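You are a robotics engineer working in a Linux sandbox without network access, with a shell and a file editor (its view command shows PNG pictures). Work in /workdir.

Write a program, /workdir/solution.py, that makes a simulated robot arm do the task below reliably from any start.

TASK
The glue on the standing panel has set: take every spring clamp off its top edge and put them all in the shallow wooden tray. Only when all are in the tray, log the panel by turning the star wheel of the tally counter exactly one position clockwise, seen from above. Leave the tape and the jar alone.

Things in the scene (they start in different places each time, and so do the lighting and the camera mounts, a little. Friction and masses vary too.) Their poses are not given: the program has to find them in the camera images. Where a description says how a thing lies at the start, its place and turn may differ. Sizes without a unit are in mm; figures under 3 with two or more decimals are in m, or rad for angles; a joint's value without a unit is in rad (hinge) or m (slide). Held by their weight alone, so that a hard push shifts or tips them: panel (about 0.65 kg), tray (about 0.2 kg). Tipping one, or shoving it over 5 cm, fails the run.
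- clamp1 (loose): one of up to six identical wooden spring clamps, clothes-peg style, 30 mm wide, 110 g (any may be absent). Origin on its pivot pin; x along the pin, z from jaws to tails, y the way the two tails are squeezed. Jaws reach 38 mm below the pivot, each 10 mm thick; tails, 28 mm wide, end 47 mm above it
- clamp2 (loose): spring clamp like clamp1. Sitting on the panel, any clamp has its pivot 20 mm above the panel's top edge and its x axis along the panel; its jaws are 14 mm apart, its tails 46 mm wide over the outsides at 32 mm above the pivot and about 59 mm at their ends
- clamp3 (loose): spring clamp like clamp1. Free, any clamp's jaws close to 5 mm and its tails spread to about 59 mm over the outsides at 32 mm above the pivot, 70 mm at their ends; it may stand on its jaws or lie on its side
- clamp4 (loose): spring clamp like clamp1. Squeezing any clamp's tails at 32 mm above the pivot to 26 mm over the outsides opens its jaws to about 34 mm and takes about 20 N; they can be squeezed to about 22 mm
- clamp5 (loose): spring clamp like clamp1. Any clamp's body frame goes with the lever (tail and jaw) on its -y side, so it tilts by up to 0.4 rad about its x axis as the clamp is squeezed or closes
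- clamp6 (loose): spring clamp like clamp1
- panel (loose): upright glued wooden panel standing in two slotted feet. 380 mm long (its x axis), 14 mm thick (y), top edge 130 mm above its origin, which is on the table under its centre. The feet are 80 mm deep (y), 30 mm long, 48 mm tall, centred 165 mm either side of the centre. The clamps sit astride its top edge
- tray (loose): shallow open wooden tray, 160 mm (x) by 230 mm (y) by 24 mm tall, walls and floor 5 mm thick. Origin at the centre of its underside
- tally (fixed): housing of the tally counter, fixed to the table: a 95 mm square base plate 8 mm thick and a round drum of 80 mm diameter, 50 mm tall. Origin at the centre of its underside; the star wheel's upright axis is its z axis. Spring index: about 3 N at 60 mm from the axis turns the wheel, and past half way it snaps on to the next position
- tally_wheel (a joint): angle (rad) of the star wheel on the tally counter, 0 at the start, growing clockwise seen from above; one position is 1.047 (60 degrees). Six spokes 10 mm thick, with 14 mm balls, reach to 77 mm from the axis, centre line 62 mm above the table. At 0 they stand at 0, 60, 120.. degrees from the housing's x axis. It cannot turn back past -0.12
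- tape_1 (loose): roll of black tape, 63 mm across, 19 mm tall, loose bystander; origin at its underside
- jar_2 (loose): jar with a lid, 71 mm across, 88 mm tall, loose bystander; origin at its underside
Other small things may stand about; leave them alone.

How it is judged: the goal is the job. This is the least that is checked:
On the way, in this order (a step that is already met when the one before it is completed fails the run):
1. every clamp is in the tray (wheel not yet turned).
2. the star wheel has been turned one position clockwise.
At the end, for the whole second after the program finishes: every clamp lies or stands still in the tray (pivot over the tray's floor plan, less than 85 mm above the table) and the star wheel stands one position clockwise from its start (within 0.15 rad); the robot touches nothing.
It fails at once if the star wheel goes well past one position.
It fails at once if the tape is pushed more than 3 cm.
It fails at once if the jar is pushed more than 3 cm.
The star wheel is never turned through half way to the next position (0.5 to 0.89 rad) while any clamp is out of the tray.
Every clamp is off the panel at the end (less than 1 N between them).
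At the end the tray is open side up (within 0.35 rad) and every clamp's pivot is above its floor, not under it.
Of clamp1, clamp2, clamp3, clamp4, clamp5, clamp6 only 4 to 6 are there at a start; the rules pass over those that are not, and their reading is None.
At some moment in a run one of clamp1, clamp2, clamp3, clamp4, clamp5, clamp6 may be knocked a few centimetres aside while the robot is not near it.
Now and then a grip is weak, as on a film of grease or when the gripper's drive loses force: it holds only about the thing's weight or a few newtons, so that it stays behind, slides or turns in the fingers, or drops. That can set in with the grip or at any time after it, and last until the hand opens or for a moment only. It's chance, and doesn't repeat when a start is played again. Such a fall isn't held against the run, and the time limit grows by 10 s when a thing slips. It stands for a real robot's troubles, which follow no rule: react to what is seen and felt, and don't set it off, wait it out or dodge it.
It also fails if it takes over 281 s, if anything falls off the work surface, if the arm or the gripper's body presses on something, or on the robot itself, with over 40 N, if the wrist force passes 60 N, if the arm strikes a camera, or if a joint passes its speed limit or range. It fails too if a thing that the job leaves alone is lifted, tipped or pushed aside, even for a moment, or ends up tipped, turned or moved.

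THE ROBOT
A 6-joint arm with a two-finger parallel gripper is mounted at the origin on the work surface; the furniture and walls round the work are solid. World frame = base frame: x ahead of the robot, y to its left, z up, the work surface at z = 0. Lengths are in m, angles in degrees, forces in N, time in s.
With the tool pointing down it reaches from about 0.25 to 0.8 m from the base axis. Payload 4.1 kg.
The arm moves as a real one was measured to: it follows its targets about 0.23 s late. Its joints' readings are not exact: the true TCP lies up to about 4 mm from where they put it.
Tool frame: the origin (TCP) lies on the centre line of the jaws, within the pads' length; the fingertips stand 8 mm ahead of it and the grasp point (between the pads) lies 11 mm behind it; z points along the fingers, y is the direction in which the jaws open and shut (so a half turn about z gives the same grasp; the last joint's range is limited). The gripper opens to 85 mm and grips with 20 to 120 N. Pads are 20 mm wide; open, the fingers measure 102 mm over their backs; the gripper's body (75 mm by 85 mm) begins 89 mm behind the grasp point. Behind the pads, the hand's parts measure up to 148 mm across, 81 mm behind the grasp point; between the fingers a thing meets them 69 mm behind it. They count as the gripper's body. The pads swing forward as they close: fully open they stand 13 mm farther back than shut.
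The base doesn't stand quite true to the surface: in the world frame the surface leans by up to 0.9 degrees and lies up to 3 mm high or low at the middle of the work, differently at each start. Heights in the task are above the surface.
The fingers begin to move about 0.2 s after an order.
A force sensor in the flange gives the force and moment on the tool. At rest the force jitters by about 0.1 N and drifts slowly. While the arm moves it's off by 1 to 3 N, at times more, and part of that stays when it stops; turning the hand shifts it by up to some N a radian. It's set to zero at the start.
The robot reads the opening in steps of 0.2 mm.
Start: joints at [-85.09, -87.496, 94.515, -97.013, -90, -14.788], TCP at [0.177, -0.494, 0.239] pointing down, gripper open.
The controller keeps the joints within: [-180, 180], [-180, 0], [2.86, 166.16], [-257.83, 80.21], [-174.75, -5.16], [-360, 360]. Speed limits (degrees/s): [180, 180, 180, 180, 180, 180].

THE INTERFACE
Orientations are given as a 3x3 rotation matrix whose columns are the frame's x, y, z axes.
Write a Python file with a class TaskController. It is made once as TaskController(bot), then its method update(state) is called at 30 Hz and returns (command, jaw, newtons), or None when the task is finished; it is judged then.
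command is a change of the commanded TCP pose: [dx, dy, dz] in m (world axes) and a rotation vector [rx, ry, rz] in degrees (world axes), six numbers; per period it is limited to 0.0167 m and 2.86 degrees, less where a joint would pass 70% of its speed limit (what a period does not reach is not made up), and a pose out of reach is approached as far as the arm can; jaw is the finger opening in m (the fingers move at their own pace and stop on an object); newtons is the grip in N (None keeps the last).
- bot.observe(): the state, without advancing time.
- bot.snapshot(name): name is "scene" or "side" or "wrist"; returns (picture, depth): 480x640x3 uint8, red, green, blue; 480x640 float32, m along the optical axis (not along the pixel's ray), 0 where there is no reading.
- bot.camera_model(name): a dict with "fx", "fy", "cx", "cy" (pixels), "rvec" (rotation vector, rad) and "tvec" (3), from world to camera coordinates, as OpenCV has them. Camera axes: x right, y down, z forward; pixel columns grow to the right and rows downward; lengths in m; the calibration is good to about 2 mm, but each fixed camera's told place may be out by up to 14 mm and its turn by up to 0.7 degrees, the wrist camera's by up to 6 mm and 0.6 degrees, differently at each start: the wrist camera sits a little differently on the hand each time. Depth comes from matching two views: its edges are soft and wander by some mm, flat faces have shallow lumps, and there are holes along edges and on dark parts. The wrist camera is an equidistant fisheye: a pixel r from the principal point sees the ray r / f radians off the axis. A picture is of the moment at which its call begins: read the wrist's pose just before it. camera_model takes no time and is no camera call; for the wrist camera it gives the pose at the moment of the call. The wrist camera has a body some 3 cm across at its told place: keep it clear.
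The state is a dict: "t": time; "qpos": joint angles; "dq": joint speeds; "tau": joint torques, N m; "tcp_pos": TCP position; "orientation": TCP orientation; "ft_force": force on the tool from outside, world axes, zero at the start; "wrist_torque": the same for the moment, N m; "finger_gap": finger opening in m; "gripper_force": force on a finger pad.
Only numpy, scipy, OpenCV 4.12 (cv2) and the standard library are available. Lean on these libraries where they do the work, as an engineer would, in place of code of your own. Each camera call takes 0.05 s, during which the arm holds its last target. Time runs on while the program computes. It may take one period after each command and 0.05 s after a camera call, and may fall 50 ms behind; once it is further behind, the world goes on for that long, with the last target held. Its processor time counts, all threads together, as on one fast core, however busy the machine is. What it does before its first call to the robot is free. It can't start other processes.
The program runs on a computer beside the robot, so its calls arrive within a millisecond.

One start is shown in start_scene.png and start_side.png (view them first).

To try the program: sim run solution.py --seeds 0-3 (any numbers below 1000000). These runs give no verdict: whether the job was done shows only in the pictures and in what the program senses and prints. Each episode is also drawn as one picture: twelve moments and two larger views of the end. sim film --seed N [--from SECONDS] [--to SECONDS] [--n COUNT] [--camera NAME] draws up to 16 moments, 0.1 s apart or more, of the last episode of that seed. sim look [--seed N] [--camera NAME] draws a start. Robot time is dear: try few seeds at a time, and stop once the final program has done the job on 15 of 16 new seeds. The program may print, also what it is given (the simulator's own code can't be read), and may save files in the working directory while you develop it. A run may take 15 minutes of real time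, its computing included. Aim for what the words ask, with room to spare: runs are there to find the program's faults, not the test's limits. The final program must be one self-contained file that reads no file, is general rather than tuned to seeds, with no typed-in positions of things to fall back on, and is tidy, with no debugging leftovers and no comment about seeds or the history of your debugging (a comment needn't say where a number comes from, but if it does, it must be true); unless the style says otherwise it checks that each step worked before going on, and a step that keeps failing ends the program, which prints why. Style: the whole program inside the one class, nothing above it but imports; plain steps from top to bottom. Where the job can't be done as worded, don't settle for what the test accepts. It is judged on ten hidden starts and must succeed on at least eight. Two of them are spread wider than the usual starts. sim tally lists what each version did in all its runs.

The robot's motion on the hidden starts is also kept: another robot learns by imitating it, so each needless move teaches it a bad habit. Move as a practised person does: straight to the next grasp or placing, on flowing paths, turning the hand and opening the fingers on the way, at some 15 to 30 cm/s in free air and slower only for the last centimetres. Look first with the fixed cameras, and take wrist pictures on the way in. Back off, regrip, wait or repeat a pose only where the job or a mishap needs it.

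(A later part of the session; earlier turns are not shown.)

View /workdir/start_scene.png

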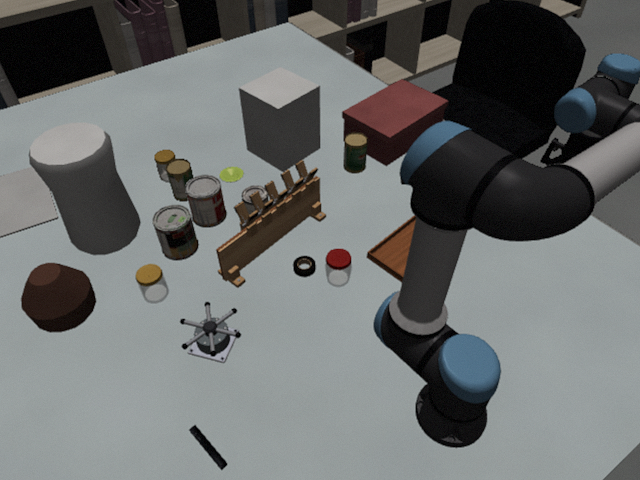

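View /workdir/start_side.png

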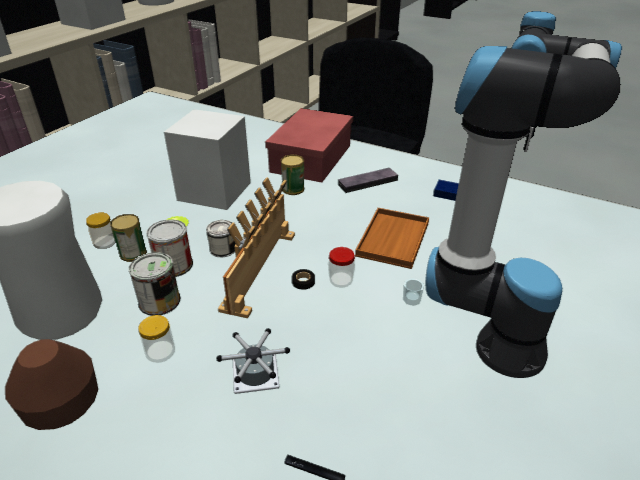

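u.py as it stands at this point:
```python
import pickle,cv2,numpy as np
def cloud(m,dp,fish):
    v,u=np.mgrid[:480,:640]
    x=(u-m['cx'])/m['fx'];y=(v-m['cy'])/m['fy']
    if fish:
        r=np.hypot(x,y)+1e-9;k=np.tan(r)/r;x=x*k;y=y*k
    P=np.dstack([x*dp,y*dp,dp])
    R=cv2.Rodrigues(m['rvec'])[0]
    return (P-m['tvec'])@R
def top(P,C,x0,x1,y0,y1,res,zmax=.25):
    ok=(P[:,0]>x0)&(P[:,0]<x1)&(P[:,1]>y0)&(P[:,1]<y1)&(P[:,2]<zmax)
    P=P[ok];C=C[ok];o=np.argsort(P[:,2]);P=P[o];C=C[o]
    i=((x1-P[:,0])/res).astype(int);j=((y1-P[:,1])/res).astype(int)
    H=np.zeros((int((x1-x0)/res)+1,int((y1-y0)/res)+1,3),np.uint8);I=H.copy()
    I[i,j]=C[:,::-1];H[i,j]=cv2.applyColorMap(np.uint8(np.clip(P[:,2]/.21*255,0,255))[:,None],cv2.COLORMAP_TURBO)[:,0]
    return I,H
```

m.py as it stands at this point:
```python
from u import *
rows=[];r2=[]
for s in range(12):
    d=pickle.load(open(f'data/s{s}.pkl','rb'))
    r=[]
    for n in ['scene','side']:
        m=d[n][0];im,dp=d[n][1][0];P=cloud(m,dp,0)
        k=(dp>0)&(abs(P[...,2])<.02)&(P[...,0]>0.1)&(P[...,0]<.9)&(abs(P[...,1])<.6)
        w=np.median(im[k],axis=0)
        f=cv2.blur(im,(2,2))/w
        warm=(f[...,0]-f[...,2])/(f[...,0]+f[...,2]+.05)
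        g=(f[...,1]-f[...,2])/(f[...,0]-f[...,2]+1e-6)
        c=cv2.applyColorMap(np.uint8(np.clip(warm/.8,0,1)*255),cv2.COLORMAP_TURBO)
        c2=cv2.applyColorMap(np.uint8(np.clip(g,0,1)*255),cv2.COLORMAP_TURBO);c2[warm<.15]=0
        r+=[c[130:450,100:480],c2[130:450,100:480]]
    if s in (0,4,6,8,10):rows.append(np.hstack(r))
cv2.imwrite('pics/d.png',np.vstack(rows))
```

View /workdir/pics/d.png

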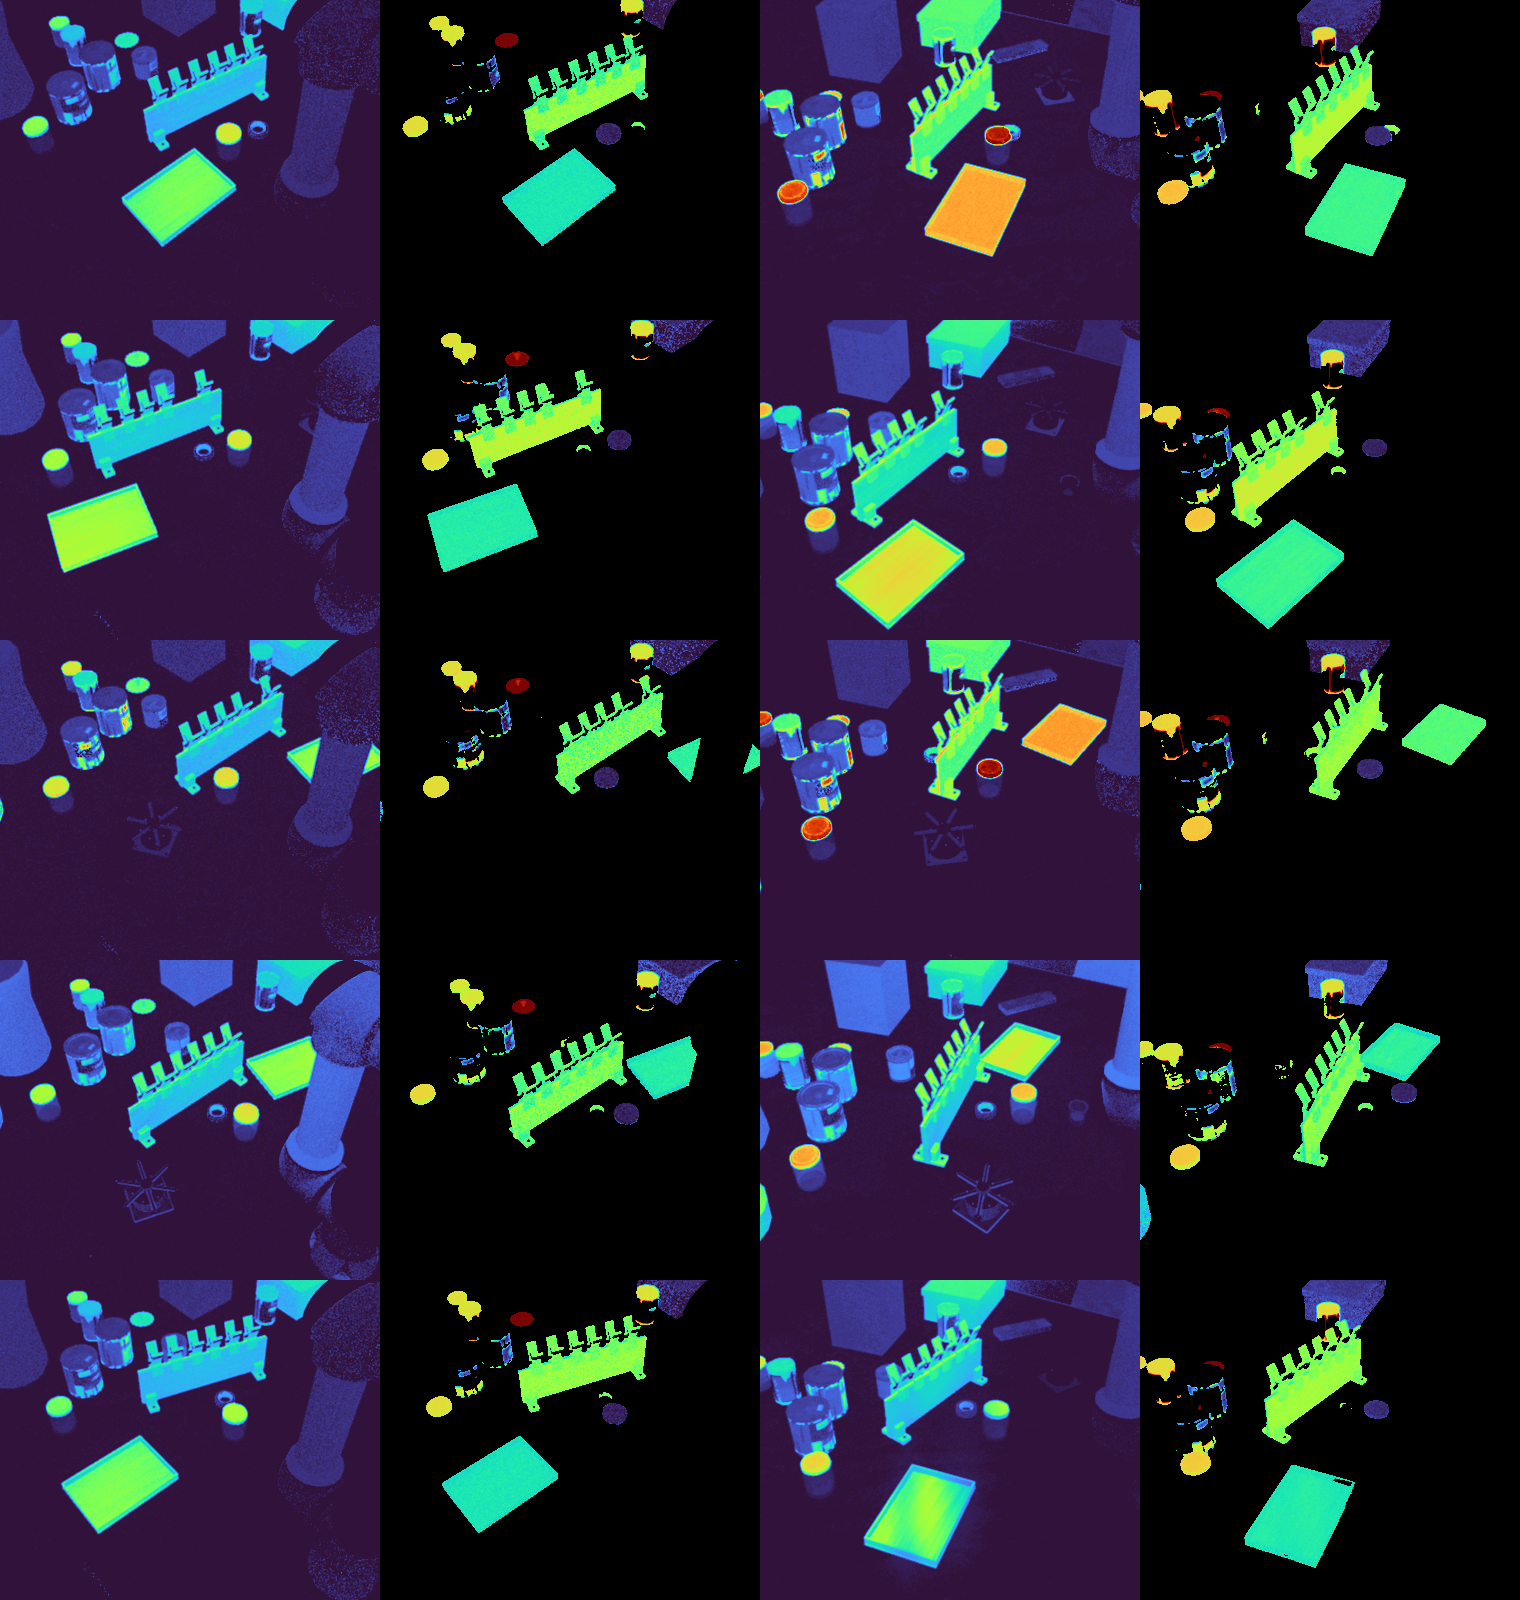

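```bash
cd /workdir; cat > ex1.py <<'E'
import numpy as np, cv2, pickle
from scipy.spatial.transform import Rotation as Rot
from scipy import ndimage
import sys; sys.path.insert(0,'/workdir')
def cloud(m,dp,fish):
    v,u=np.mgrid[:480,:640]
    x=(u-m['cx'])/m['fx'];y=(v-m['cy'])/m['fy']
    if fish:
        r=np.hypot(x,y)+1e-9;k=np.tan(r)/r;x=x*k;y=y*k
    return (np.dstack([x*dp,y*dp,dp])-m['tvec'])@cv2.Rodrigues(m['rvec'])[0]
class TaskController:
    def __init__(s,bot):
        s.bot=bot;s.g=s.run();s.moves=[];s.jaw=.085;s.N=40;s.log=[];s.pics=[]
    def update(s,st):
        s.st=st
        try: next(s.g)
        except StopIteration:
            pickle.dump((s.log,s.pics),open('/workdir/data/ex1.pkl','wb'));return None
        d=np.zeros(4)
        for m in s.moves:
            f=lambda t:(lambda u:u**3*(10-15*u+6*u*u))(np.clip(t/m[1],0,1))
            d+=m[0]*(f(m[2]+1/30)-f(m[2]));m[2]+=1/30
        s.moves=[m for m in s.moves if m[2]<m[1]];s.cmd+=d
        s.log.append((st,s.cmd.copy(),s.jaw))
        return [d[0],d[1],d[2],0,0,np.degrees(d[3])],s.jaw,s.N
    def go(s,t,T):
        t=np.array(t,float);s.moves.append([t-s.goal,T,0]);s.goal=t
    def wait(s,T):
        for _ in range(int(T*30)):yield
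    def snap(s,n):
        st=s.bot.observe();m=s.bot.camera_model(n);im,dp=s.bot.snapshot(n);s.pics.append((n,st,m,im,dp))
        P=cloud(m,dp,n=='wrist')
        if n=='wrist':P=P+st['orientation']@[.0026,-.002,0]
        k=(dp>0)&(abs(P[...,2])<.025)&(P[...,0]>0.1)&(P[...,0]<.9)&(abs(P[...,1])<.6)
        f=im/np.median(im[k],axis=0);Q=P[k][::20]
        for _ in range(3):
            A=np.c_[Q[:,:2],np.ones(len(Q))];c=np.linalg.lstsq(A,Q[:,2],rcond=None)[0];e=Q[:,2]-A@c;Q=Q[abs(e)<2*e.std()]
        P[...,2]-=P[...,:2]@c[:2]+c[2]
        warm=(f[...,0]-f[...,2])/(f[...,0]+f[...,2]+.05);g=(f[...,1]-f[...,2])/(f[...,0]-f[...,2]+1e-6)
        return P[(dp>0)&(warm>.14)&(g>.22)&(g<.62)],c
    def run(s):
        R=s.st['orientation'];s.goal=np.r_[s.st['tcp_pos'],np.arctan2(R[1,0],R[0,0])];s.cmd=s.goal.copy()
        W,c=s.snap('scene')
        W=W[(W[:,0]<.65)&(W[:,0]>.2)&(abs(W[:,1])<.4)]
        Q=W[(W[:,2]>.06)&(W[:,2]<.11)][:,:2]
        vx,vy,x0,y0=cv2.fitLine(Q.astype('f4'),cv2.DIST_WELSCH,0,.01,.01).ravel()
        a=np.array([vx,vy])*np.sign(vy);o=np.array([x0,y0]);n=np.array([a[1],-a[0]])
        T=W[(W[:,2]<.03)&(abs((W[:,:2]-o)@n)>.06)];tray=np.median(T[:,:2],axis=0)
        yaw=np.arctan2(a[1],a[0])
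        for i,(dz,N) in enumerate([(0.175,40),(0.183,40),(0.168,60)]):
            tgt=o+a*(.14-.055*i)
            s.jaw=.085
            s.go([*tgt,.27,yaw],3.6 if i==0 else 2);yield from s.wait(3.0 if i==0 else 1.6);s.snap('wrist');yield from s.wait(.9)
            W,c=s.snap('wrist')
            Q=W[(W[:,2]>.175)&(W[:,2]<.21)][:,:2]-o;u=Q@a;v=Q@n
            k=u>np.percentile(u,99.5)-.034
            print(np.percentile(u[k],[2,98]),np.percentile(v[k],[2,98]))
            p=o+a*np.percentile(u[k],[2,98]).mean()+n*np.percentile(v[k],[2,98]).mean()
            z=c@[*p,1]
            s.go([*p,z+dz,yaw],1.);yield from s.wait(.6);s.snap('wrist');yield from s.wait(.7);s.snap('wrist')
            s.jaw=0;s.N=N;yield from s.wait(1.5);s.snap('wrist')
            s.go([*p,.275,yaw],.9);yield from s.wait(.6)
            q=tray+a*(.06-.06*i)
            s.go([*q,.275,yaw],1.6);yield from s.wait(1.0);s.snap('wrist');yield from s.wait(.4);W,c=s.snap('wrist')
            zt=c@[*q,1]+dz-.112+.005
            s.go([*q,zt+.012,yaw],1.3);yield from s.wait(1.6)
            f0=s.st['ft_force'][2]
            while s.st['ft_force'][2]-f0<2 and s.goal[2]>zt-.015:
                s.go(s.goal-[0,0,.0005,0],1/30);yield
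            print('touch',s.st['tcp_pos'][2]-zt,s.goal[2]-zt)
            s.go([*q,s.st['tcp_pos'][2],yaw],.1)
            s.jaw=.085;yield from s.wait(1.2);s.snap('wrist')
            s.go([*q,.27,yaw],1.2);yield from s.wait(1.2);s.snap('wrist')
        s.snap('scene');s.snap('side')
E
time sim run ex1.py --seeds 0; ls pics
```

```text
seed 0: ran (39.67 s, 0.07 s of it while the program computed)
  peaks (forces smoothed over 0.04 s; joint_speed as a share of its limit): {'wrist_N': 25.44, 'joint_speed': 0.3}
  printed:
    [0.09339714 0.12136866] [-0.01625297  0.04118016]
    touch 0.007881959441994935 0.00449999999999999
    [0.03659846 0.06411218] [-0.01538847  0.04134949]
    touch 0.007768752444288901 0.00449999999999999
    [-0.02088963  0.00645976] [-0.01594934  0.04214444]
    touch 0.007772752570167338 0.00449999999999999
seed 0 drawn, picture: /workdir/pics/film_13_0.png
1 run
all_scene.png
all_side.png
d.png
film_13_0.png
look_1.png

real	0m51.306s
user	0m0.017s
sys	0m0.008s
```

```bash
cd /workdir; cat > m.py <<'E'
from u import *
log,pics=pickle.load(open('data/ex1.pkl','rb'))
np.set_printoptions(precision=1,suppress=True,linewidth=200)
for st,cmd,j in log[130:470:3]:
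    print('%.2f'%st['t'],st['tcp_pos']*1000,(cmd[:3]-st['tcp_pos'])*1000,st['ft_force'],'%.1f %.1f'%(st['finger_gap']*1000,st['gripper_force']),j)
ims=[np.uint8(255*(p[3][...,::-1]/255.)**.7) for p in pics[1:]]
cv2.imwrite('pics/d.png',np.vstack([np.hstack([ims[i] for i in r]) for r in [(0,1,3),(4,5,6),(7,8,26)]]))
E
python3 m.py
```

View /workdir/pics/d.png

View /workdir/pics/film_13_0.png

```text
4.48 [561.4 131.6 261.1] [  3.6 -11.1 -29.1] [ -7.5 -17.2   0.4] 85.0 0.0 0.085
4.58 [562.7 127.9 251.5] [  4.3 -13.5 -35.5] [ -7.  -17.9   0.4] 85.0 0.0 0.085
4.73 [565.4 120.4 231.7] [  3.5 -11.6 -30.2] [ -6.5 -18.8   0.5] 85.0 0.0 0.085
4.83 [566.8 115.8 219.7] [  3.4 -11.1 -28.9] [ -7.3 -18.1  -0.1] 85.0 0.0 0.085
4.93 [568.3 111.4 208.2] [  2.7  -8.9 -23.3] [ -6.5 -17.    0.4] 85.0 0.0 0.085
5.03 [569.5 107.6 198. ] [  1.7  -5.6 -14.7] [ -6.9 -18.4  -0.5] 85.0 0.0 0.085
5.13 [570.3 104.8 190.8] [ 0.9 -2.9 -7.5] [ -8.3 -18.5  -1. ] 85.0 0.0 0.085
5.23 [570.8 103.2 186.8] [ 0.4 -1.3 -3.5] [ -7.  -18.6   0.3] 85.0 0.0 0.085
5.33 [571.  102.5 184.8] [ 0.2 -0.6 -1.5] [ -7.3 -18.   -0. ] 85.0 0.0 0.085
5.48 [571.1 102.1 183.7] [ 0.1 -0.2 -0.4] [ -7.3 -18.    0.2] 85.0 0.0 0
5.58 [571.2 102.  183.5] [ 0.  -0.1 -0.2] [ -7.3 -18.    0.2] 85.0 0.0 0
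5.68 [571.2 101.9 183.4] [ 0.  -0.  -0.1] [ -7.  -18.    0.3] 81.5 0.0 0
5.78 [571.2 101.9 183.3] [-0. -0. -0.] [ -7.2 -18.1   0. ] 66.6 0.0 0
5.88 [571.2 101.9 183.3] [ 0. -0.  0.] [ -7.1 -18.1  -1.1] 51.7 8.3 0
5.98 [571.1 101.9 183.2] [ 0.1 -0.   0.1] [ -7.4 -18.   -1.1] 36.8 11.5 0
6.08 [571.1 101.9 183.2] [ 0.1 -0.   0.1] [ -7.  -17.9  -1.1] 21.9 15.2 0
6.18 [571.1 101.9 183.2] [ 0.1 -0.   0.1] [ -7.3 -18.   -0.9] 18.2 41.5 0
6.28 [571.1 101.9 183.2] [ 0.1 -0.   0.1] [ -7.6 -17.9  -1.2] 18.2 41.5 0
6.38 [571.1 101.9 183.2] [ 0.1 -0.   0.1] [ -7.2 -17.9  -1.1] 18.2 41.5 0
6.48 [571.1 101.9 183.2] [ 0.1 -0.   0.1] [ -7.2 -17.9  -0.9] 18.2 41.5 0
6.58 [571.1 101.9 183.2] [ 0.1 -0.   0.1] [ -6.9 -17.9  -0.7] 18.2 41.5 0
6.68 [571.1 101.9 183.2] [ 0.1 -0.   0.1] [ -6.9 -18.2  -1.1] 18.2 41.5 0
6.78 [571.1 101.9 183.2] [ 0.1 -0.   0.1] [ -7.3 -17.8  -0.8] 18.2 41.5 0
6.88 [571.1 101.9 183.2] [ 0.1 -0.   0.1] [ -7.3 -18.   -1. ] 18.2 41.5 0
7.03 [571.1 101.9 183.2] [ 0.1 -0.   0.4] [ -7.  -18.4  -0.9] 18.2 41.5 0
7.13 [571.1 101.9 183.2] [ 0.1 -0.   4.4] [ -7.4 -18.   -1.1] 18.2 41.5 0
7.23 [571.1 101.9 184. ] [ 0.1 -0.  13.8] [ -7.  -17.5  -1.5] 18.2 41.5 0
7.33 [571.  101.9 187.4] [ 0.2 -0.  26.2] [ -7.1 -18.3  -2.3] 18.2 41.5 0
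7.43 [571.1 101.9 195.3] [ 0.1 -0.  37.1] [ -7.4 -17.5  -2.2] 18.2 41.5 0
7.53 [571.3 101.9 207.8] [-0.1  0.  42.7] [ -7.1 -17.4  -2.3] 18.2 41.5 0
7.63 [571.5 101.9 223.5] [-0.5  0.1 41.1] [ -7.7 -18.1  -2. ] 18.2 41.5 0
7.73 [571.7 101.9 239.9] [-2.4  1.3 32.7] [ -7.6 -17.   -1. ] 18.2 41.5 0
7.83 [571.4 102.1 254.2] [-7.   4.6 20.7] [ -7.  -17.6  -0.7] 18.2 41.5 0
7.93 [569.6 103.2 264.4] [-14.4   9.9  10.6] [ -6.8 -17.1  -0.5] 18.2 41.5 0
8.03 [565.5 106.1 270. ] [-23.5  16.4   5. ] [ -6.7 -19.1  -1.4] 18.2 41.5 0
8.13 [558.  111.3 272.7] [-33.2  23.2   2.3] [ -6.7 -19.1  -1.4] 18.2 41.5 0
8.23 [546.8 119.3 274. ] [-42.3  29.5   1. ] [ -6.5 -18.5  -0.2] 18.2 41.5 0
8.33 [532.1 129.9 274.7] [-49.5  34.3   0.3] [ -6.2 -20.6  -0.5] 18.2 41.5 0
8.43 [514.2 142.7 275. ] [-54.   37.3  -0. ] [ -7.8 -19.6  -1.1] 18.2 41.5 0
8.53 [494.1 157.2 275.3] [-55.5  38.   -0.3] [ -6.8 -17.3  -1.9] 18.2 41.5 0
8.68 [462.5 179.7 275.4] [-43.1  29.1  -0.4] [ -7.8 -18.4  -2.2] 18.2 41.5 0
8.78 [445.1 191.7 275.4] [-41.8  28.3  -0.4] [ -5.  -18.   -1.3] 18.2 41.5 0
8.88 [428.9 203.  275.2] [-37.4  25.4  -0.2] [ -7.4 -18.3  -1.9] 18.2 41.5 0
8.98 [413.5 213.7 275.2] [-29.8  20.1  -0.2] [ -7.8 -18.6  -0.1] 18.2 41.5 0
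9.13 [395.5 226.1 275.1] [-15.4  10.3  -0.4] [ -7.3 -18.1  -0.6] 18.2 41.5 0
9.23 [388.1 231.  275. ] [-9.1  6.1 -3.2] [ -7.6 -17.9  -1.5] 18.2 41.5 0
9.33 [383.6 234.1 274.4] [ -4.6   3.  -10.9] [ -6.8 -18.   -1.2] 18.2 41.5 0
9.43 [381.2 235.7 271.7] [ -2.1   1.4 -22.7] [ -7.2 -18.    0. ] 18.2 41.5 0
9.53 [380.1 236.5 265.1] [ -1.1   0.6 -36.3] [ -6.8 -18.2  -0.6] 18.2 41.5 0
9.63 [379.8 236.9 253.4] [ -0.8   0.2 -49. ] [ -6.  -18.6   0.3] 18.2 41.5 0
9.73 [379.9 237.2 236.4] [ -0.8  -0.1 -58.6] [ -7.2 -18.1  -0.5] 18.2 41.5 0
9.83 [380.1 237.3 215.1] [ -1.1  -0.2 -63.4] [ -7.3 -17.7   0. ] 18.2 41.5 0
9.93 [380.3 237.4 191.1] [ -1.3  -0.3 -62.6] [ -8.4 -17.1  -1.7] 18.2 41.5 0
10.03 [380.4 237.4 166.3] [ -1.4  -0.3 -56.3] [ -6.6 -15.9  -2.5] 18.2 41.5 0
10.13 [380.3 237.4 143. ] [ -1.2  -0.3 -45.5] [ -6.5 -17.6  -3.2] 18.2 41.5 0
10.23 [380.  237.3 123.3] [ -0.9  -0.2 -32. ] [ -8.7 -16.9  -1.2] 18.2 41.5 0
10.33 [379.6 237.2 108.4] [ -0.5  -0.1 -18.8] [ -6.7 -18.3  -2.3] 18.2 41.5 0
10.43 [379.2 237.1  98.8] [-0.2 -0.  -9.3] [ -6.8 -18.   -1.4] 18.2 41.5 0
10.53 [379.1 237.1  93.8] [-0.  -0.  -4.2] [ -7.  -18.2  -0.9] 18.2 41.5 0
10.63 [379.  237.1  91.3] [ 0.   0.  -1.8] [ -6.8 -18.6  -0.6] 18.2 41.5 0
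10.73 [379.  237.1  90.3] [ 0.1  0.  -1.7] [ -7.2 -18.3  -1.1] 18.2 41.5 0
10.83 [379.  237.1  89.7] [ 0.   0.  -2.6] [ -7.4 -18.3  -0.6] 18.2 41.5 0
10.93 [379.  237.1  88.8] [ 0.   0.  -3.3] [ -7.  -18.4  -1. ] 18.2 41.5 0
11.03 [379.  237.1  87.6] [ 0.1  0.  -3.6] [ -7.2 -18.4  -0.7] 18.2 41.5 0
11.13 [379.  237.1  86.2] [ 0.1  0.  -3.7] [ -7.3 -18.7  -0.9] 18.2 41.5 0
11.23 [379.4 237.2  85.2] [-0.3 -0.1 -0.5] [ -8.7 -17.5  13.8] 18.2 42.3 0.085
11.33 [379.8 237.4  84.9] [-0.7 -0.3  0.5] [-12.8 -18.7  24. ] 18.2 42.8 0.085
11.43 [379.5 237.3  85.1] [-0.4 -0.2  0.3] [ -8.2 -17.4   7.6] 21.7 13.2 0.085
11.53 [379.1 237.1  85. ] [-0.1 -0.   0.4] [ -7.6 -18.2  -0.7] 36.6 10.7 0.085
11.63 [379.  237.1  85.1] [0.1 0.  0.3] [ -7.6 -18.2  -0.2] 51.7 7.5 0.085
11.73 [379.  237.1  85.2] [0.1 0.  0.2] [ -7.1 -18.   -0.4] 66.6 3.8 0.085
11.83 [379.  237.1  85.3] [0.  0.  0.1] [ -7.3 -18.    0.1] 81.5 0.0 0.085
11.93 [379.1 237.1  85.4] [-0. -0.  0.] [ -7. -18.  -0.] 85.0 0.0 0.085
12.03 [379.  237.1  85.4] [ 0. -0.  0.] [ -7.  -18.2  -0.1] 85.0 0.0 0.085
12.13 [379.1 237.1  85.4] [-0. -0.  0.] [ -7.3 -18.   -0.3] 85.0 0.0 0.085
12.23 [379.1 237.1  85.4] [-0. -0. -0.] [ -7.  -17.7  -0. ] 85.0 0.0 0.085
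12.33 [379.  237.1  85.4] [-0.  0. -0.] [ -6.8 -17.8   0.2] 85.0 0.0 0.085
12.48 [379.  237.1  85.4] [-0.   0.   0.3] [ -7.  -18.    0.1] 85.0 0.0 0.085
12.58 [379.  237.1  85.4] [ 0.  -0.   3.9] [ -7.  -17.9  -0.2] 85.0 0.0 0.085
12.68 [379.  237.1  86.1] [ 0.1  0.  13.4] [ -7.2 -18.1  -0.7] 85.0 0.0 0.085
12.78 [378.9 237.1  89.4] [ 0.1  0.  27.4] [ -7.8 -17.8  -0.7] 85.0 0.0 0.085
12.88 [379.  237.1  97.4] [ 0.   0.  43.1] [ -7.9 -17.7  -1. ] 85.0 0.0 0.085
12.98 [379.3 237.1 111.3] [-0.2 -0.  56.8] [ -7.4 -18.8  -0.7] 85.0 0.0 0.085
13.08 [379.7 237.3 130.9] [-0.7 -0.2 65.9] [ -5.8 -18.   -0.6] 85.0 0.0 0.085
13.18 [380.2 237.4 154.9] [-1.2 -0.3 68.5] [ -7.3 -17.5  -0.3] 85.0 0.0 0.085
13.28 [380.6 237.5 181.1] [-1.5 -0.4 64. ] [ -7.6 -18.   -1.6] 85.0 0.0 0.085
13.38 [380.7 237.5 206.8] [-1.7 -0.4 53.2] [ -6.7 -18.1  -0.9] 85.0 0.0 0.085
13.48 [380.5 237.5 229.5] [-1.5 -0.4 38.4] [ -8.5 -17.1   0.2] 85.0 0.0 0.085
13.58 [380.2 237.4 247. ] [-1.1 -0.3 22.9] [ -7.2 -18.    0.2] 85.0 0.0 0.085
13.73 [379.6 237.2 262.2] [-0.5 -0.2  7.8] [ -7.3 -17.7   0.3] 85.0 0.0 0.085
13.83 [379.3 237.2 266.5] [ 0.6 -0.9  3.5] [ -8.  -18.4  -0.2] 85.0 0.0 0.085
13.93 [379.4 237.  268.5] [ 3.1 -2.9  1.5] [ -7.7 -17.8  -0. ] 85.0 0.0 0.085
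14.03 [380.1 236.3 269.4] [ 7.2 -6.4  0.6] [ -7.9 -17.4  -0.1] 85.0 0.0 0.085
14.13 [382.1 234.5 269.8] [ 12.4 -11.    0.2] [ -7.7 -17.5  -0.4] 85.0 0.0 0.085
14.23 [386.  231.1 269.9] [ 18.4 -16.2   0.1] [ -8.2 -17.6  -0.1] 85.0 0.0 0.085
14.33 [392.1 225.8 270. ] [ 24.4 -21.6   0. ] [ -7.8 -17.4   0.4] 85.0 0.0 0.085
14.43 [400.6 218.5 270.1] [ 30.1 -26.8  -0.1] [ -8.  -17.5  -1.5] 85.0 0.0 0.085
14.53 [411.4 209.2 270.1] [ 34.9 -31.2  -0.1] [ -7.2 -17.    0.4] 85.0 0.0 0.085
14.63 [424.3 198.1 270.1] [ 38.6 -34.6  -0.1] [ -7.7 -18.3  -0.6] 85.0 0.0 0.085
14.73 [438.8 185.5 270.2] [ 40.8 -36.7  -0.2] [ -8.  -18.2   0.3] 85.0 0.0 0.085
14.83 [454.4 171.9 270.2] [ 41.5 -37.5  -0.2] [ -9.  -17.5  -0.9] 85.0 0.0 0.085
14.93 [470.5 157.8 270.3] [ 40.5 -36.7  -0.3] [ -7.7 -18.2  -0.5] 85.0 0.0 0.085
15.03 [486.6 143.7 270.3] [ 38.  -34.5  -0.3] [ -7.8 -18.5  -0.1] 85.0 0.0 0.085
15.13 [501.9 130.2 270.3] [ 34.1 -31.   -0.3] [ -9.2 -17.3  -0.3] 85.0 0.0 0.085
15.23 [515.9 117.7 270.2] [ 29.1 -26.4  -0.2] [ -6.7 -17.8  -0.8] 85.0 0.0 0.085
15.38 [533.4 102.1 270.1] [ 18.1 -16.4  -0.1] [ -7.  -19.1   0.1] 85.0 0.0 0.085
15.48 [541.4  94.9 270. ] [ 14.1 -12.7  -0. ] [ -8.  -17.9   0.6] 85.0 0.0 0.085
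15.58 [547.5  89.3 270. ] [ 9.9 -8.9 -0. ] [ -7.2 -18.8  -0.1] 85.0 0.0 0.085
15.68 [552.   85.2 270. ] [ 5.8 -5.2 -0. ] [ -6.4 -18.   -0.4] 85.0 0.0 0.085
15.78 [555.   82.6 270. ] [ 2.9 -2.6  0. ] [ -6.8 -17.6  -0.2] 85.0 0.0 0.085
15.88 [556.5  81.2 270. ] [ 1.3 -1.2  0. ] [ -7.2 -17.8  -0.3] 85.0 0.0 0.085
15.98 [557.3  80.6 270. ] [ 0.6 -0.5  0. ] [ -7.4 -17.3  -0.2] 85.0 0.0 0.085
16.08 [557.6  80.3 270. ] [ 0.2 -0.2  0. ] [ -7.5 -18.   -0.2] 85.0 0.0 0.085
16.18 [557.7  80.1 270. ] [ 0.1 -0.1  0. ] [ -7.8 -17.8  -0.1] 85.0 0.0 0.085
```

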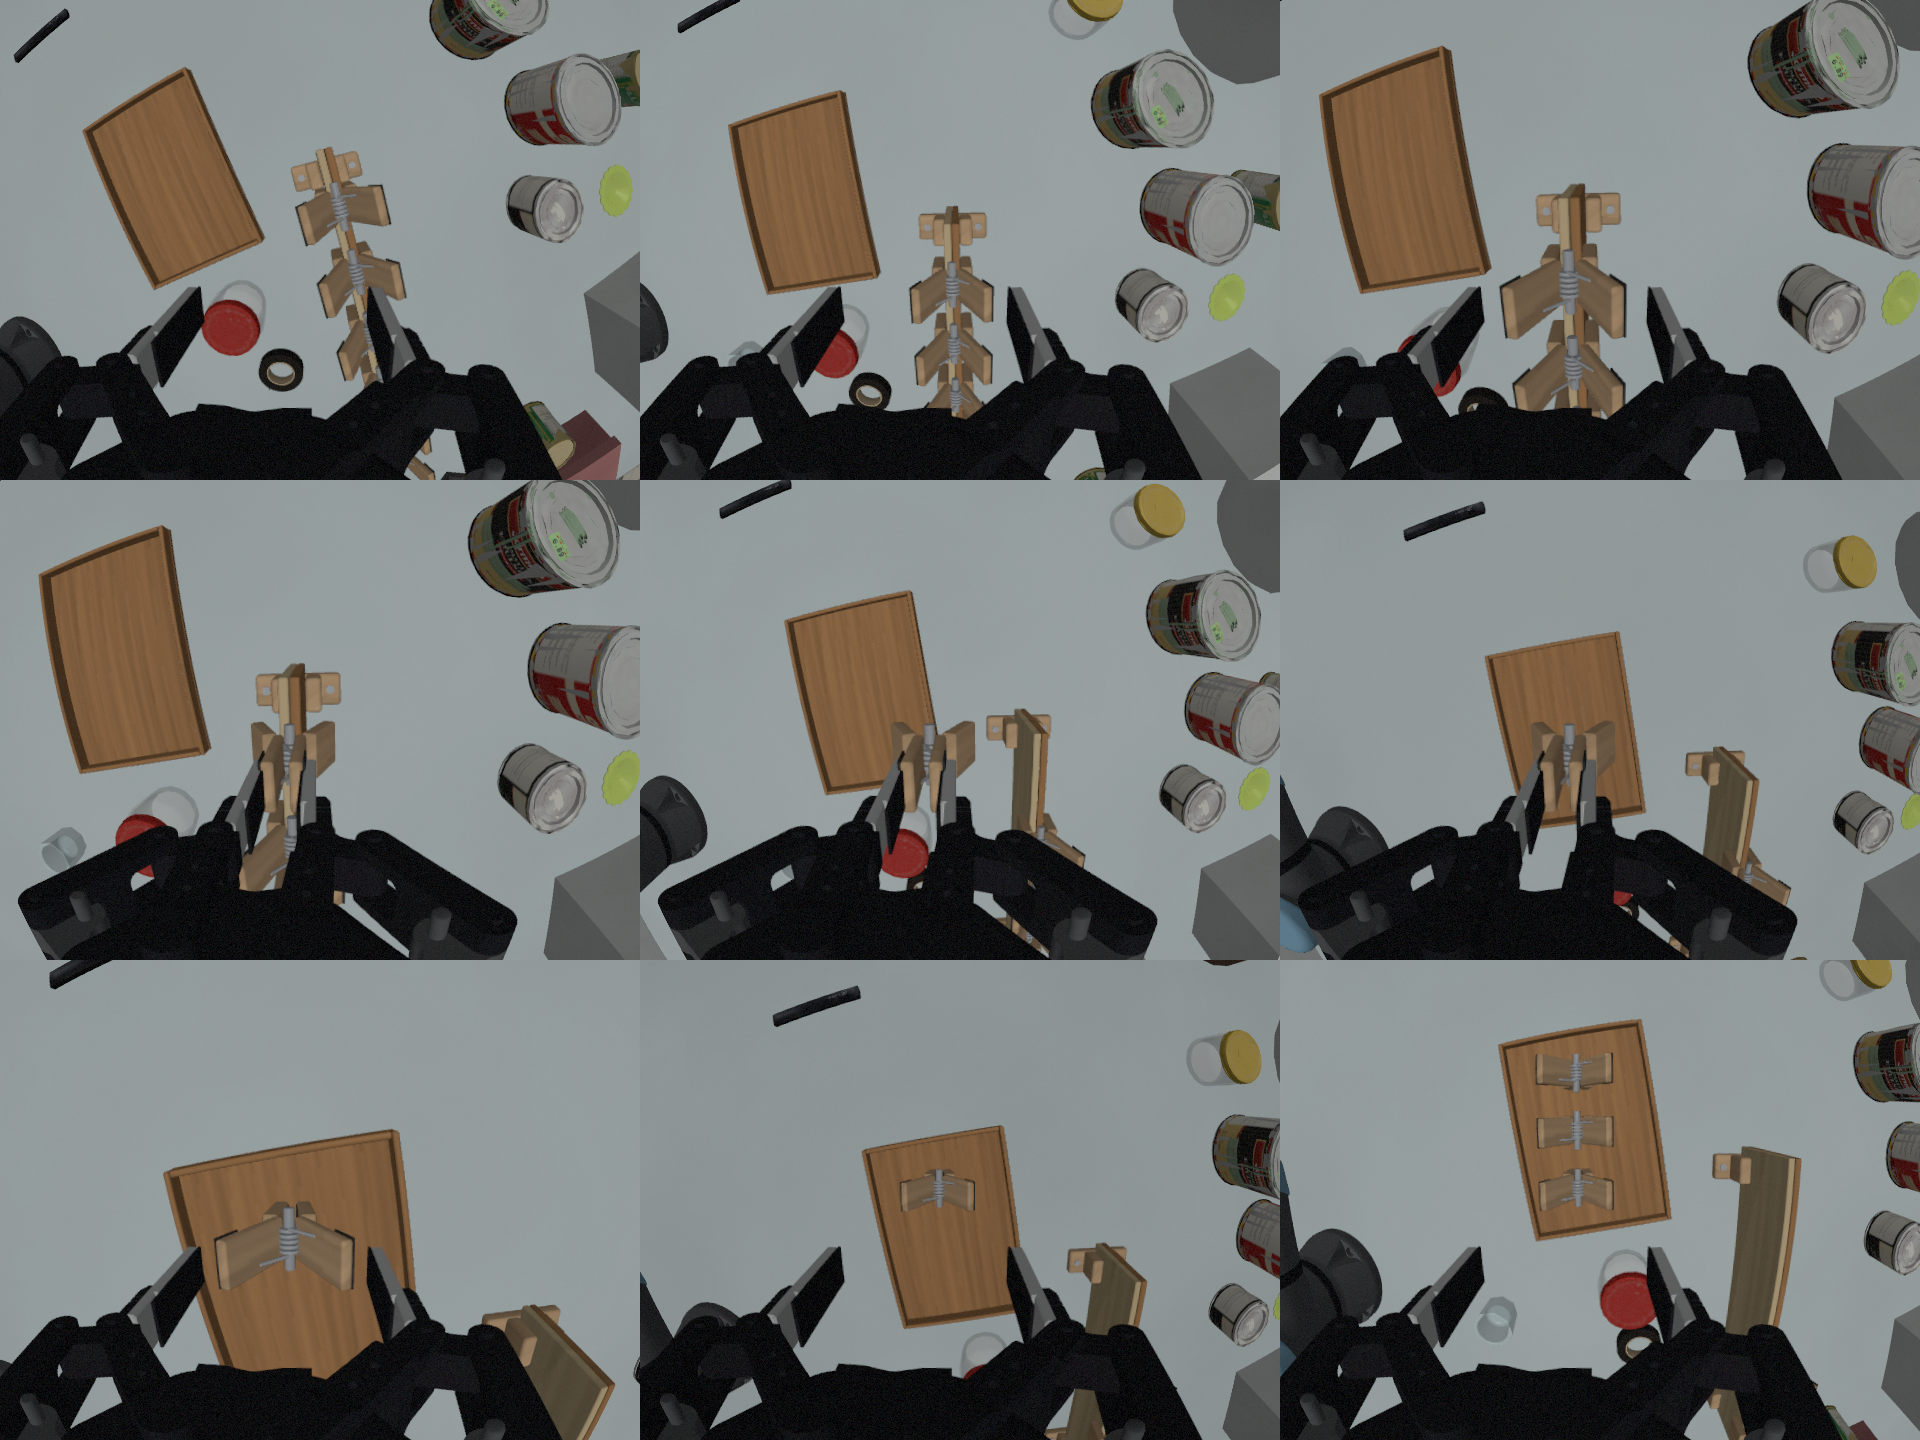

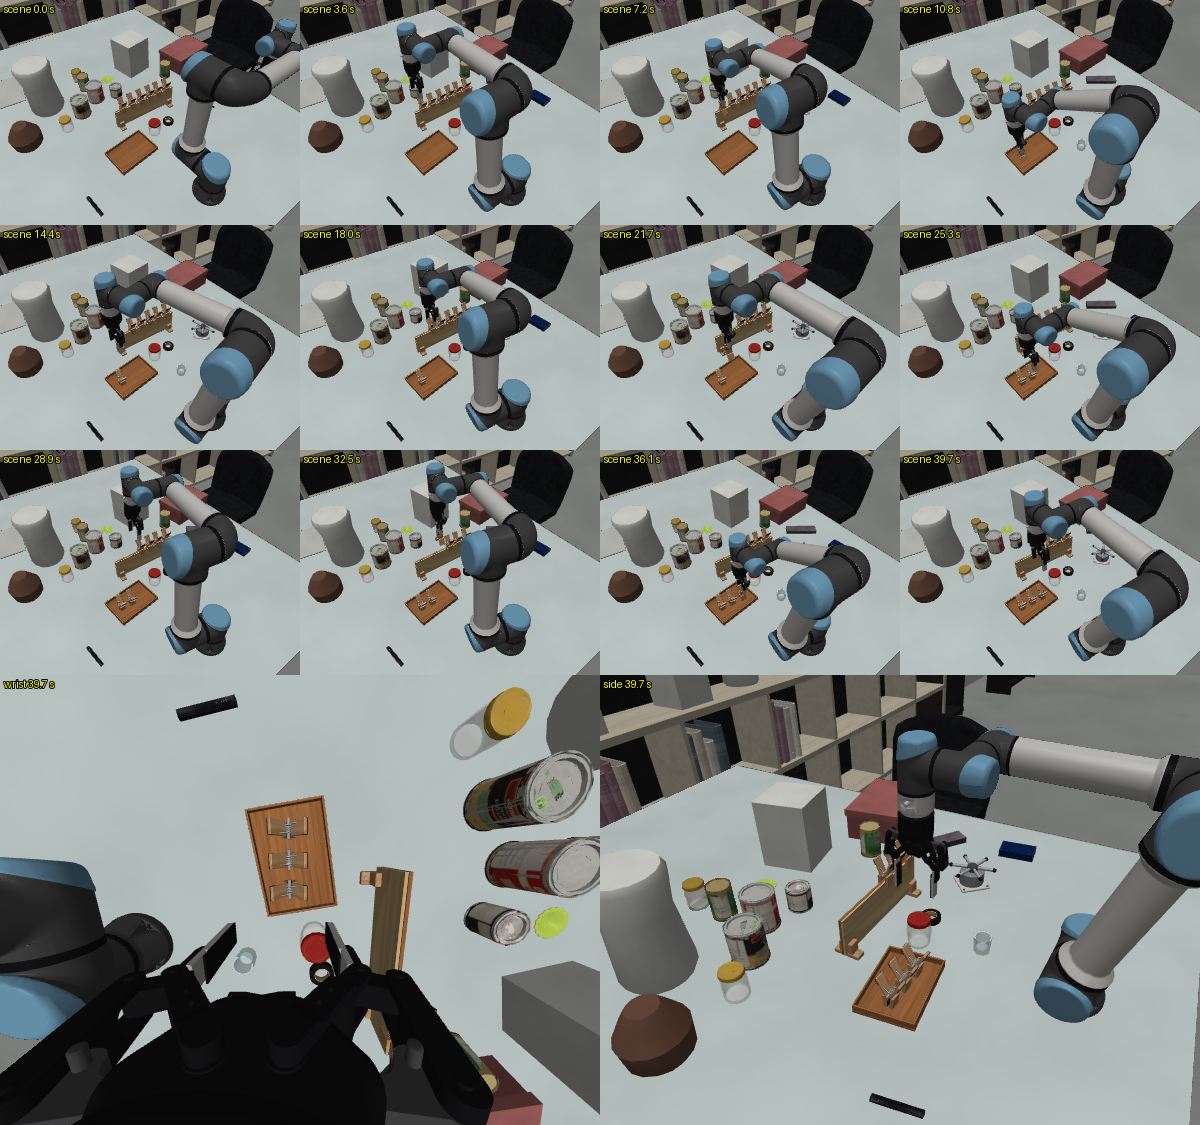

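```bash
cd /workdir; cat > m.py <<'E'
from u import *
log,pics=pickle.load(open('data/ex1.pkl','rb'))
np.set_printoptions(precision=1,suppress=True,linewidth=200)
print(sorted({round(st['finger_gap']*1000,1) for st,_,j in log if st['gripper_force']>30}))
rows=[]
for i,box in [(1,(.47,.67,-.05,.2)),(2,(.47,.67,-.05,.2)),(27,(.28,.48,.05,.3)),(25,(.28,.48,.05,.3))]:
    n,st,m,im,dp=pics[i];P=cloud(m,dp,1);P[...,2]-=.008
    d2=dp[::2,::2];k=np.ones((3,3),np.uint8)
    rng=cv2.dilate(d2,k)-cv2.erode(np.where(d2>0,d2,9).astype('f4'),k)
    ok=(d2>0)&(rng<8*2/371*d2)
    a=top(P[dp>0],im[dp>0],*box,.001,.22);b=top(P[::2,::2][ok],im[::2,::2][ok],*box,.002,.22)
    rows.append(np.hstack([cv2.resize(x,(480,384),interpolation=cv2.INTER_NEAREST) for x in a+b]))
cv2.imwrite('pics/d.png',np.vstack(rows))
for i in (2,6):
    n,st,m,im,dp=pics[i];P=((cloud(m,dp,1)-st['tcp_pos'])@st['orientation']+[.0026,-.002,0])[dp>0]*1000
    print(st['finger_gap'])
    for z in range(80,-130,-10):
        Q=P[(abs(P[:,2]-z)<5)&(abs(P[:,0])<45)&(abs(P[:,1])<90)]
        if len(Q)>10:print(z,len(Q),np.percentile(Q[:,0],[2,50,98]),np.percentile(abs(Q[:,1]),[2,50,98]))
E
python3 m.py
```

View /workdir/pics/d.png

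```text
[17.1, 17.5, 18.2]
0.085008
80 478 [-43.  -28.9 -18.1] [ 2.2  7.2 43.5]
70 852 [-43.  -29.7 -18.6] [ 7.3 32.5 41.3]
30 20 [-40.1  -9.8  -2.9] [47.3 56.5 79.7]
20 18 [-35.   -7.9  -0.5] [45.9 55.8 69. ]
10 32 [-33.9  -4.7   3.1] [45.  53.  65.3]
0 86 [-26.1  -1.7   6.6] [42.9 47.1 61.6]
-10 227 [-30.1   3.2   9.9] [41.4 43.7 66.6]
-20 510 [-22.8   5.5  10. ] [41.3 42.4 60.8]
-30 631 [-19.2   5.9  10. ] [41.7 42.7 65.2]
-40 645 [-24.1   4.9  10. ] [41.5 42.6 62.5]
-50 928 [-17.5   6.   10. ] [41.  42.7 60.9]
-60 1173 [-16.7   6.5  10. ] [41.1 43.8 65.4]
-70 1625 [-14.2   5.7  10.1] [41.2 44.8 69.8]
-80 822 [-32.2   7.4  12.5] [ 9.  46.3 80.5]
-90 4250 [-14.8   7.1  13.2] [33.5 54.  71.9]
-100 5367 [-11.8   8.4  16.8] [ 4.1 60.1 70.7]
-110 8473 [-8.8 11.1 17.2] [ 1.  32.7 68.9]
-120 8700 [-1.5 11.5 19.3] [ 0.7 25.8 68.8]
0.018216
80 50 [-27.8   3.2  12.2] [ 0.1 28.3 34.8]
70 90 [-18.4   5.   13.9] [ 6.1 27.  29.7]
60 313 [-17.2   6.6  15.2] [ 5.  24.8 27.2]
50 466 [-19.    8.4  15.5] [ 1.8 21.1 24.2]
40 839 [-11.1   9.9  17.3] [ 0.1 15.1 20.1]
30 408 [-25.8   6.4  13.9] [ 0.1  3.8 17.9]
20 309 [-23.8   9.4  14.3] [ 0.3  4.7 19.6]
10 355 [-32.2  10.5  14.2] [ 2.   5.6 20.9]
0 412 [-17.2  10.1  14.2] [ 2.6  6.5 18.3]
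-10 1263 [-14.    6.6  13.5] [ 3.7  7.  16.2]
-20 393 [-25.6   6.3   9.7] [ 6.3 10.6 30.9]
-30 479 [-22.1   8.3   9.9] [ 7.6 11.  34.9]
-40 708 [-19.2   7.2   9.9] [ 8.4 12.8 48.9]
-50 1154 [-17.4   6.4   9.9] [ 8.5 11.9 48.2]
-60 668 [-26.9   7.3  10.1] [ 9.5 14.2 66.6]
-70 1117 [-20.6   7.2  12.8] [ 9.8 15.9 58.2]
-80 4254 [-10.7   6.7  12.5] [10.1 29.5 46.7]
-90 3655 [-10.1  10.1  15.9] [ 9.  36.2 51.1]
-100 5533 [-8.9 11.2 17.1] [ 3.7 39.7 54.9]
-110 6926 [-3.3 11.2 17.2] [ 0.8 22.7 59.2]
-120 10975 [ 2.3 10.7 19.4] [ 1.  41.  61.6]
```

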